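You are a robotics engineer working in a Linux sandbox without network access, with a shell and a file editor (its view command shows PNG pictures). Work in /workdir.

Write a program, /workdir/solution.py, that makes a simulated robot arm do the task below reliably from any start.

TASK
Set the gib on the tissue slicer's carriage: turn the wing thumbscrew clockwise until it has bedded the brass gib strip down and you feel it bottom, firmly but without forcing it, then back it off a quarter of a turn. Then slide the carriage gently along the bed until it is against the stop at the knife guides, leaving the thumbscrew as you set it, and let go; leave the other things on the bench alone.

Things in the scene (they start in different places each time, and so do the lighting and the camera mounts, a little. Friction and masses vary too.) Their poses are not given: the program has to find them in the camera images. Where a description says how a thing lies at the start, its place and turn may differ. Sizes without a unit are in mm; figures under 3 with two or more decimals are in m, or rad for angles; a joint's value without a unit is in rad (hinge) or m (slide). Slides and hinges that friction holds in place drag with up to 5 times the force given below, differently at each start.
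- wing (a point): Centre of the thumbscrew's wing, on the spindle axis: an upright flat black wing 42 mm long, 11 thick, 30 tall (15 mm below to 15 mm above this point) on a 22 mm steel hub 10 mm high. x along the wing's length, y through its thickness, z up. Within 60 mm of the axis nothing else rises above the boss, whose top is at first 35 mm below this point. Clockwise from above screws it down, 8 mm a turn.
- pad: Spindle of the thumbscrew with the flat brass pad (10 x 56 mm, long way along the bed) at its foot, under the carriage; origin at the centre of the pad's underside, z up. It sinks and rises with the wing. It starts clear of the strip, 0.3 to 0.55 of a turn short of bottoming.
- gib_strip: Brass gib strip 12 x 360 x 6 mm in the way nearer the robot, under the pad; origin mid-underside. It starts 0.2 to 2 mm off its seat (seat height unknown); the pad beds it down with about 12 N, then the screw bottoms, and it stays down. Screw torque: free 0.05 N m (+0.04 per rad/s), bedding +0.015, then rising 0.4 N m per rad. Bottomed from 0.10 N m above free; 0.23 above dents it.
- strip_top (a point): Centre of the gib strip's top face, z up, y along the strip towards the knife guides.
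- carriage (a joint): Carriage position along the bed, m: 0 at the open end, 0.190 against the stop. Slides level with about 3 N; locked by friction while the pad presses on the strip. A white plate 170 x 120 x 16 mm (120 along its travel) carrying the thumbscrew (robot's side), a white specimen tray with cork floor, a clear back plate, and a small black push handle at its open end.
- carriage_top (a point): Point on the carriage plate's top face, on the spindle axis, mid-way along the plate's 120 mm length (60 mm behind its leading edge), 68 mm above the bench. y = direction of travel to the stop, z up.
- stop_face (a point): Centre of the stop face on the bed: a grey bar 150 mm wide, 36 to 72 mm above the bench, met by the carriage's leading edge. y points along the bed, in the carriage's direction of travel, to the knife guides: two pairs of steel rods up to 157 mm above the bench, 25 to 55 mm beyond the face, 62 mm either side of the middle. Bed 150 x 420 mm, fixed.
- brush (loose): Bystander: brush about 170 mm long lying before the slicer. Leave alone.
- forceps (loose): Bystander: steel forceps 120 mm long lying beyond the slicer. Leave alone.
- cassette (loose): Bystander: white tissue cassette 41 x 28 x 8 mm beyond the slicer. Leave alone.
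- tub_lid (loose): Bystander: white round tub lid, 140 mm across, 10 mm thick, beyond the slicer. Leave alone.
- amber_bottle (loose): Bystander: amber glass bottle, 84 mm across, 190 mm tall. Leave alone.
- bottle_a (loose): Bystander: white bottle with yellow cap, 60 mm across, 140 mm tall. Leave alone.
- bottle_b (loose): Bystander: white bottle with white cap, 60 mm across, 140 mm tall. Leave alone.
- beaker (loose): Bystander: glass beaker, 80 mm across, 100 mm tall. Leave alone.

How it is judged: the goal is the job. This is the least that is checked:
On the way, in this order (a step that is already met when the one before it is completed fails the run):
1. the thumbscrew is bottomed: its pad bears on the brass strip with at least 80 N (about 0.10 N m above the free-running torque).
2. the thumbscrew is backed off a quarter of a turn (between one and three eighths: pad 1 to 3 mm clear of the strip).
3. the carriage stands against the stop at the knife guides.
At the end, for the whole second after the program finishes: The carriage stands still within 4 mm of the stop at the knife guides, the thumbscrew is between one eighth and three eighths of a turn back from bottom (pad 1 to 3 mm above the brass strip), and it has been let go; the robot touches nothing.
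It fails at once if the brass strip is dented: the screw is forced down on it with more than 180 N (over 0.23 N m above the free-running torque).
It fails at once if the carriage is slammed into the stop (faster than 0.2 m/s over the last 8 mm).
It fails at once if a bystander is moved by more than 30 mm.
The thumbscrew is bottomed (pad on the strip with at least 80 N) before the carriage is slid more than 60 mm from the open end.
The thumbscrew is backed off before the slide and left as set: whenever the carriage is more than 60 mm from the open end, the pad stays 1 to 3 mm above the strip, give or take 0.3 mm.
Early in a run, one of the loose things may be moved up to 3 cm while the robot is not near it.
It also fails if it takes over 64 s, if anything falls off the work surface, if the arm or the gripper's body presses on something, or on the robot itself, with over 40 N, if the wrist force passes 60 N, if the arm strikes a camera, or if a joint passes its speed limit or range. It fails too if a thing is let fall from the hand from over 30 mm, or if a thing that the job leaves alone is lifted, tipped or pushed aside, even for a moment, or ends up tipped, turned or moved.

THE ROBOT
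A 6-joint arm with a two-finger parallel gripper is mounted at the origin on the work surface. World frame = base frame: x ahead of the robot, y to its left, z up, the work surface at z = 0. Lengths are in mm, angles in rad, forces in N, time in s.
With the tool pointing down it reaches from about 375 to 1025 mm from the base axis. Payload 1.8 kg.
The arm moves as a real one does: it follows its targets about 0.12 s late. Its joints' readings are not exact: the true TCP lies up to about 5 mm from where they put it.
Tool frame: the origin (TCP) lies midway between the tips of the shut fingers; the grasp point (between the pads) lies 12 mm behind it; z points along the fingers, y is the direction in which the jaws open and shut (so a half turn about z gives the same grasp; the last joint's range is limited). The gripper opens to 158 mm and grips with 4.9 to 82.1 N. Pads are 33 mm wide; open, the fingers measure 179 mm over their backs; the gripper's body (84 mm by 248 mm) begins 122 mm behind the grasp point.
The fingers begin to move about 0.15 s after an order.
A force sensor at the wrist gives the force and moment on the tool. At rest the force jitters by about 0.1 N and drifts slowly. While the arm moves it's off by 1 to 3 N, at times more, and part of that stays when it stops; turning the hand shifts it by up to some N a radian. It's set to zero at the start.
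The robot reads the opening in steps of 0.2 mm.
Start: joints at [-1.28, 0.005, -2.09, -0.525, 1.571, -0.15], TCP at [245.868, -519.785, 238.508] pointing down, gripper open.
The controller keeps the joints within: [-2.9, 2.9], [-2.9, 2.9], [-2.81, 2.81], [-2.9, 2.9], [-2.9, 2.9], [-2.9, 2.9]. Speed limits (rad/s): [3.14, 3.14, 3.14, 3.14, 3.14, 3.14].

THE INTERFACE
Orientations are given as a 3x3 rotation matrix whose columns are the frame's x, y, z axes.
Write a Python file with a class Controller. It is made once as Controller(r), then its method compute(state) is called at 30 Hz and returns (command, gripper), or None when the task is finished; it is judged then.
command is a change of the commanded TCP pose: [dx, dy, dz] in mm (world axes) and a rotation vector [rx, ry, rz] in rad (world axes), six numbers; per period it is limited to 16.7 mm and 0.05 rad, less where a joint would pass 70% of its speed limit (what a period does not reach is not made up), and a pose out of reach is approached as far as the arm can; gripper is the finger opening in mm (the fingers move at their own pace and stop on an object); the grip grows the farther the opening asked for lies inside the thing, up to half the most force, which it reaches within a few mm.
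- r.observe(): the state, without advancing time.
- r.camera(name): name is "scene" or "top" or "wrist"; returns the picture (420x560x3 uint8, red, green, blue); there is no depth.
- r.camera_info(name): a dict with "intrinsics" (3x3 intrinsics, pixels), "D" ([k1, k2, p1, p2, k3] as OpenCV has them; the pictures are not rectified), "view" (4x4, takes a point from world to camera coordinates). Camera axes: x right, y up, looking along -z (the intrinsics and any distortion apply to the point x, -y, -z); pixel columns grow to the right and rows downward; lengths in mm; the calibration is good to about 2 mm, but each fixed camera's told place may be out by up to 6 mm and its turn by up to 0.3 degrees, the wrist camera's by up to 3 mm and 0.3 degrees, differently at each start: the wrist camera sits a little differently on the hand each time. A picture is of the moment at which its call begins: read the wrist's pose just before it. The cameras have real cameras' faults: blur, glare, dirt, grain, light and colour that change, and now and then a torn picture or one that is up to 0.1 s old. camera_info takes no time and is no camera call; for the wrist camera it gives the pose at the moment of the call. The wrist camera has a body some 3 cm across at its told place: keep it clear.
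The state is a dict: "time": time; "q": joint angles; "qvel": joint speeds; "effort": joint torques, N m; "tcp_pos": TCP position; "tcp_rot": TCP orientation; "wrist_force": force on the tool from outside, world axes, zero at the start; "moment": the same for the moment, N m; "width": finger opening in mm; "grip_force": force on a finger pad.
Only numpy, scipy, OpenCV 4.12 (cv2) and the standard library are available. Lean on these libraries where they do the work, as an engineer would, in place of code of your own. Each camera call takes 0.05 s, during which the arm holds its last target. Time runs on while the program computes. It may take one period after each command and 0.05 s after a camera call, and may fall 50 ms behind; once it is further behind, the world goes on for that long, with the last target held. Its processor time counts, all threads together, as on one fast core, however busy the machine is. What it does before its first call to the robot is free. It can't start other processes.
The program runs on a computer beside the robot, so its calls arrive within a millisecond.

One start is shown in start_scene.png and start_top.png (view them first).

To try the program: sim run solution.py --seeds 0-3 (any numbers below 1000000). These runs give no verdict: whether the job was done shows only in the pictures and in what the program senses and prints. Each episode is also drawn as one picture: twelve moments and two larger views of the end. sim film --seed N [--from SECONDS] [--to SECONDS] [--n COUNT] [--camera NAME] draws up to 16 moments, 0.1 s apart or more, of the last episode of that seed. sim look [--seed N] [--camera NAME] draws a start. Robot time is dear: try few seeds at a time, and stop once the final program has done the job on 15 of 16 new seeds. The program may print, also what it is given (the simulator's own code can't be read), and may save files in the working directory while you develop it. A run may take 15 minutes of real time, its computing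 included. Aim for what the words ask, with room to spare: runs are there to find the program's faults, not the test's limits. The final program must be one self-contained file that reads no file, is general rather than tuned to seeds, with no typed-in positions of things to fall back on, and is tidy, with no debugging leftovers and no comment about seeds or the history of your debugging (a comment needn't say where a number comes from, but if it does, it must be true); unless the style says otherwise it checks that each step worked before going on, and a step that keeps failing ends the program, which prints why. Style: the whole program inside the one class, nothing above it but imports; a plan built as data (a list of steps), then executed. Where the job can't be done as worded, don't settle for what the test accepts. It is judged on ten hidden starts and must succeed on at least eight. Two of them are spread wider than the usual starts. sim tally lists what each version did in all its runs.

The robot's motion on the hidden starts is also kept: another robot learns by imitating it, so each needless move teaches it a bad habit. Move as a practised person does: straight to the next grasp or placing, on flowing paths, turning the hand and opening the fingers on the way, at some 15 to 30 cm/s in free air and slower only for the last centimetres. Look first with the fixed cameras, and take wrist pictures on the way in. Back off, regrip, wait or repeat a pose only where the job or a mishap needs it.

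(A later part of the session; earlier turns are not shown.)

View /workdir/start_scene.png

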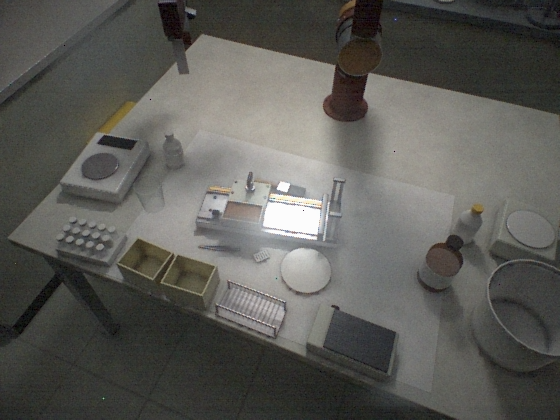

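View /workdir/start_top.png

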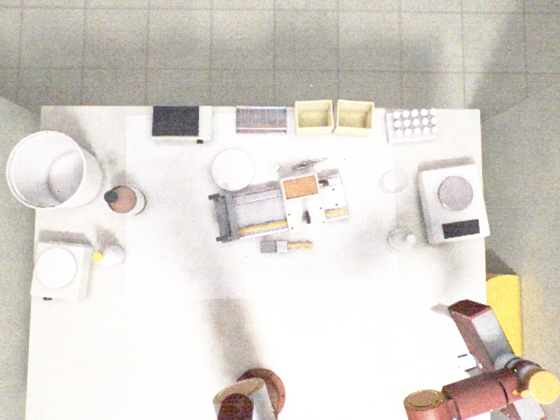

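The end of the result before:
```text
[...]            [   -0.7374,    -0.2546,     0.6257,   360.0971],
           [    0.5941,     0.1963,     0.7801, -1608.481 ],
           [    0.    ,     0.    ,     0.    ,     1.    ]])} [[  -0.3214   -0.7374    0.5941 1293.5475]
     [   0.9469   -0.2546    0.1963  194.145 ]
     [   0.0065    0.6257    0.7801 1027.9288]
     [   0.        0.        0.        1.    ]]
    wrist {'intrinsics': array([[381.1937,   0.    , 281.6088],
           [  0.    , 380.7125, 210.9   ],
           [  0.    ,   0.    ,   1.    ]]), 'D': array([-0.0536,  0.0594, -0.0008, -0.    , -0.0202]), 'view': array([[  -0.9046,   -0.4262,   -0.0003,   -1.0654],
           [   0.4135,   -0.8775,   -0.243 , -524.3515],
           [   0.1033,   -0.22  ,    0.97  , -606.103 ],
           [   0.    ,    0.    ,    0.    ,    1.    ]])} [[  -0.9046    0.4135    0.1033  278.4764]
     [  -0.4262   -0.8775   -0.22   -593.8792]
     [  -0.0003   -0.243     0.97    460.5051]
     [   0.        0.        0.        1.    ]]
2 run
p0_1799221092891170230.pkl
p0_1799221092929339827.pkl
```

```bash
cd /workdir; cat > util.py <<'E'
import numpy as np, cv2, pickle, glob
def proj(info,P):
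    P=np.asarray(P,float); V=info['view']; c=(P.reshape(-1,3)@V[:3,:3].T+V[:3,3])*[1,-1,-1]
    x,y=c[:,0]/c[:,2],c[:,1]/c[:,2]; k1,k2,p1,p2,k3=info['D']; r=x*x+y*y; g=1+r*(k1+r*(k2+r*k3)); K=info['intrinsics']
    u=x*g+2*p1*x*y+p2*(r+2*x*x); v=y*g+p1*(r+2*y*y)+2*p2*x*y
    return np.stack([K[0,0]*u+K[0,2],K[1,1]*v+K[1,2]],-1).reshape(P.shape[:-1]+(2,))
def rect(img,info,c,yaw,z,xr,yr,res):
    # rows: x decreasing ; cols: y decreasing
    X,Y=np.meshgrid(np.arange(xr[1],xr[0],-res),np.arange(yr[1],yr[0],-res),indexing='ij')
    P=np.stack([c[0]+X*np.cos(yaw)-Y*np.sin(yaw),c[1]+X*np.sin(yaw)+Y*np.cos(yaw),np.full_like(X,z)],-1)
    m=proj(info,P).astype(np.float32)
    return cv2.remap(img,m[...,0],m[...,1],cv2.INTER_CUBIC)
E
python3 -c "
from util import *
o=[]
for f in sorted(glob.glob('D/p0*')):
    d=pickle.load(open(f,'rb'))
    o.append(np.hstack([rect(d[c][0],d[c+'_info'],(0,0),0,68,(400,800),(-200,400),.7) for c in ('top','scene')]))
cv2.imwrite('/tmp/z.png',np.vstack(o)[...,::-1])"
```

View /tmp/z.png

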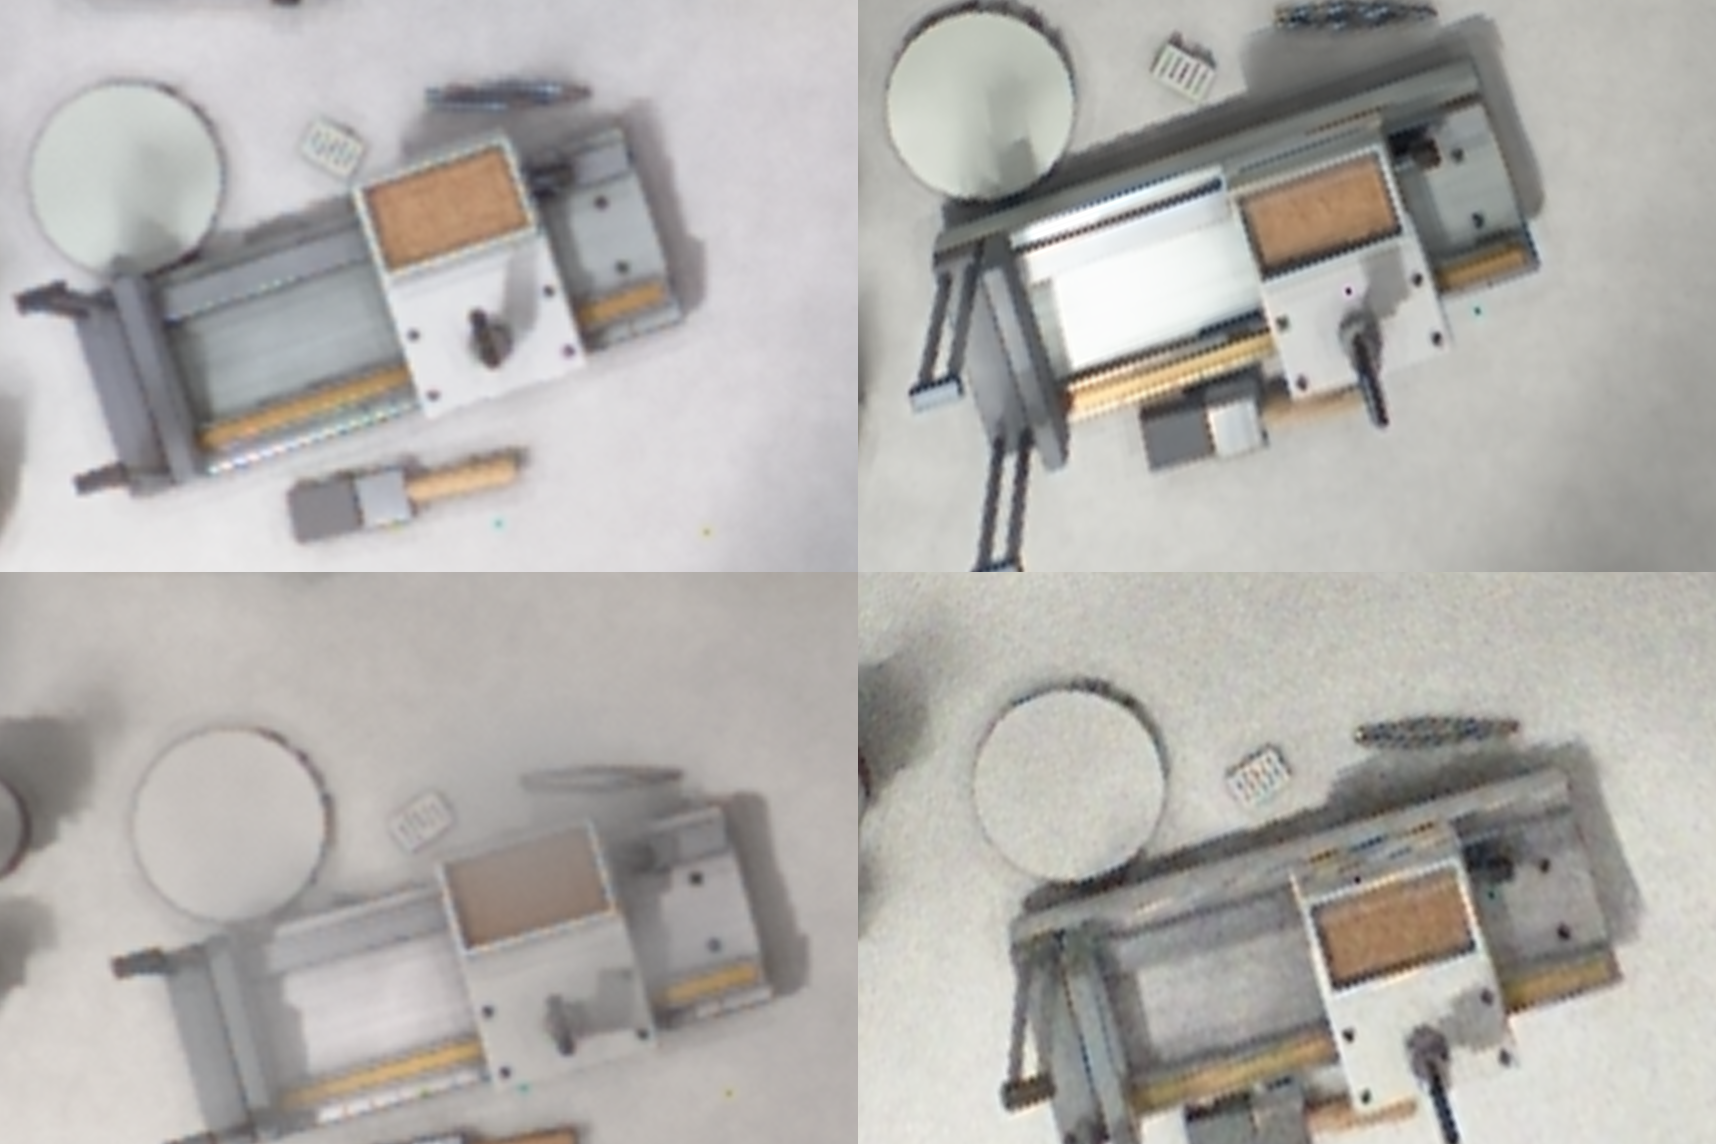

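```bash
cd /workdir; cat > probe1.py <<'E'
import numpy as np, pickle
from scipy.spatial.transform import Rotation as Ro
def down(p): return np.array([[np.cos(p),np.sin(p),0],[np.sin(p),-np.cos(p),0],[0,0,-1.]])
class Controller:
    def __init__(s,r): s.r=r; s.g=s.run(); s.log=[]; s.pics=[]
    def compute(s,st):
        s.st=st; s.log.append(st); return next(s.g,None)
    def go(s,p,psi,T,w=60):
        p0,R0=s.p.copy(),s.R.copy(); rv=Ro.from_matrix(down(psi)@R0.T).as_rotvec(); n=int(T*30); u0=0
        for i in range(1,n+1):
            t=i/n; u=t*t*(3-2*t)
            yield np.r_[(np.array(p)-p0)*(u-u0),rv*(u-u0)],w; u0=u
        s.p,s.R=np.array(p,float),down(psi)
        for i in range(9): yield np.zeros(6),w
        st=s.r.observe(); info=s.r.camera_info('wrist'); s.pics.append((st,info,s.r.camera('wrist')))
        print(st['time'],st['tcp_pos'].round(1),p,st['q'].round(2),st['wrist_force'].round(2),st['moment'].round(3))
    def run(s):
        s.p,s.R=s.st['tcp_pos'].copy(),s.st['tcp_rot'].copy()
        yield from s.go([540,40,250],0.3,2.6)
        yield from s.go([560,54,175],0.3,.8)
        yield from s.go([560,54,175],1.87,1.6)
        yield from s.go([540,120,230],1.87,.8)
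        yield from s.go([560,54,175],2.6,1)
        pickle.dump((s.log,s.pics),open('D/p1.pkl','wb'))
E
sim run probe1.py --seeds 1; python3 -c "
from util import *
log,pics=pickle.load(open('D/p1.pkl','rb'))
im=[p[2] for p in pics]+[pics[0][2]*0]
cv2.imwrite('/tmp/z.png',cv2.resize(np.vstack([np.hstack(im[i:i+2]) for i in (0,2,4)]),None,fx=1.5,fy=1.5,interpolation=cv2.INTER_CUBIC)[...,::-1])"
```

View /tmp/z.png

```text
seed 1: ran (9.85 s)
  peaks (forces smoothed over 0.04 s; joint_speed as a share of its limit): {'wrist_N': 2.37, 'joint_speed': 0.47}
  printed:
    2.9 [540.2  37.5 254.1] [540, 40, 250] [-0.09 -0.1  -2.15 -0.49  1.57 -0.39] [ 0.58  4.51 -0.13] [0.055 0.019 0.071]
    4.05 [561.5  51.6 179.9] [560, 54, 175] [-0.06  0.07 -2.2  -0.71  1.57 -0.36] [0.7  4.64 0.03] [0.047 0.02  0.073]
    6.0 [560.1  54.1 179.1] [560, 54, 175] [-0.06  0.07 -2.2  -0.69  1.58 -1.94] [-4.2   5.73  0.27] [0.095 0.032 0.062]
    7.15 [540.4 117.7 234.1] [540, 120, 230] [ 0.05 -0.04 -2.15 -0.53  1.58 -1.82] [-3.47  5.76  0.29] [0.053 0.023 0.055]
    8.5 [561.4  54.  181.5] [560, 54, 175] [-0.06  0.07 -2.18 -0.67  1.58 -2.66] [-5.2   3.9  -0.06] [0.045 0.056 0.018]
seed 1 drawn, picture: /workdir/pics/film_3_1.png
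1 run
```

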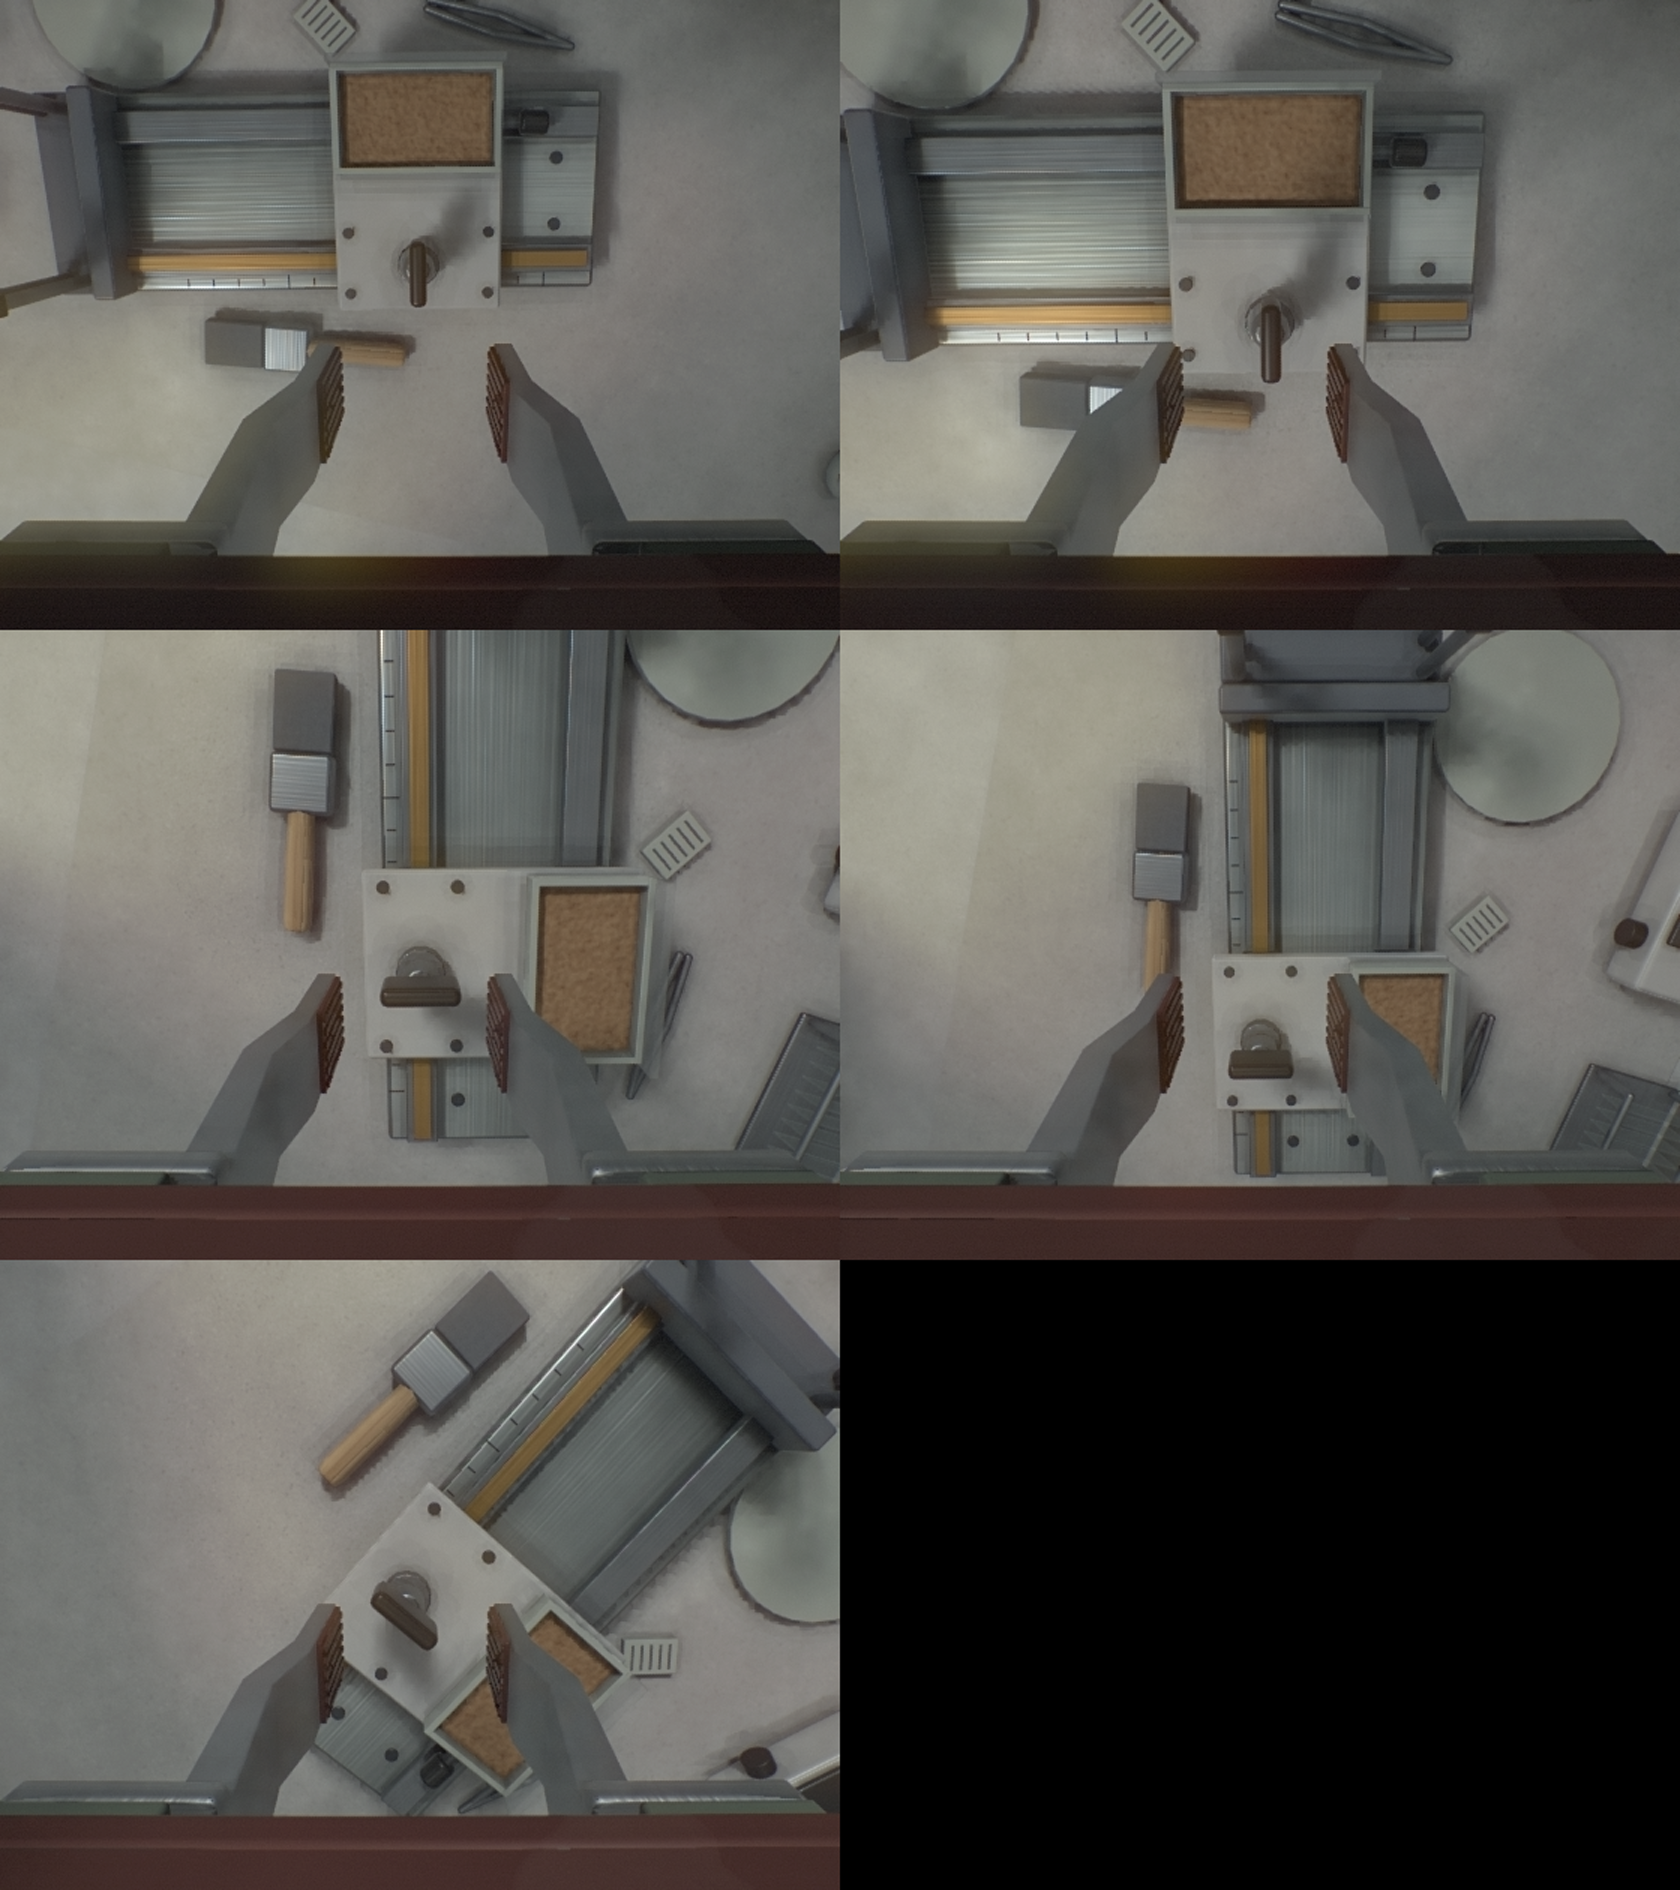

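```bash
cd /workdir; cat >> util.py <<'E'
def plot(t,rows,fn='/tmp/p.png',W=1600,H=200):
    out=[]; cols=[(0,0,220),(0,150,0),(220,0,0),(0,0,0),(200,0,200),(0,170,200)]
    t=np.asarray(t)
    for name,Y in rows:
        Y=np.asarray(Y,float).reshape(len(t),-1); im=np.full((H,W,3),255,np.uint8)
        lo,hi=np.nanmin(Y),np.nanmax(Y); hi+=1e-9
        X=(70+(t-t.min())/(np.ptp(t))*(W-80)).astype(int)
        for v in np.linspace(lo,hi,5):
            y=int(H-15-(v-lo)/(hi-lo)*(H-30)); cv2.line(im,(70,y),(W,y),(220,220,220)); cv2.putText(im,'%.3f'%v,(0,y+4),0,.42,(0,0,0))
        for v in np.arange(np.ceil(t.min()),t.max()):
            x=int(70+(v-t.min())/np.ptp(t)*(W-80)); cv2.line(im,(x,0),(x,H),(220,220,220)); cv2.putText(im,'%d'%v,(x,H-2),0,.4,(0,0,0))
        for k in range(Y.shape[1]):
            ok=np.isfinite(Y[:,k]); cv2.polylines(im,[np.c_[X[ok],(H-15-(Y[ok,k]-lo)/(hi-lo)*(H-30))].astype(np.int32)],False,cols[k%6],1,cv2.LINE_AA)
        cv2.putText(im,name,(80,14),0,.5,(0,0,0)); out.append(im)
    cv2.imwrite(fn,np.vstack(out))
E
python3 -c "
from util import *
log,pics=pickle.load(open('D/p1.pkl','rb'))
g=lambda k:np.array([s[k] for s in log])
R=g('tcp_rot')
plot(g('time'),[('F',g('wrist_force')),('Ftool',np.einsum('nij,ni->nj',R,g('wrist_force'))),('M',g('moment')),('Mz',g('moment')[:,2]),('eff6',g('effort')[:,5]),('qvel',g('qvel')),('z',g('tcp_pos')[:,2]),('tilt',R[:,:2,2])])
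print(g('tcp_pos')[:10].round(2))
o=[rect(p[2],p[1],(560,54),0.3,68,(-60,150),(-150,300),.5) for p in pics]
o.append(o[0]*0)
cv2.imwrite('/tmp/z.png',np.vstack([np.hstack(o[i:i+2]) for i in (0,2,4)])[...,::-1])"
```

View /tmp/p.png

View /tmp/z.png

```text
[[ 245.21 -517.38  234.21]
 [ 245.1  -517.45  234.23]
 [ 245.09 -517.47  234.22]
 [ 245.17 -517.4   234.2 ]
 [ 245.22 -517.36  234.2 ]
 [ 245.16 -517.35  234.26]
 [ 245.02 -517.17  234.67]
 [ 245.74 -516.64  235.78]
 [ 247.25 -515.33  237.16]
 [ 249.01 -513.11  238.2 ]]
```

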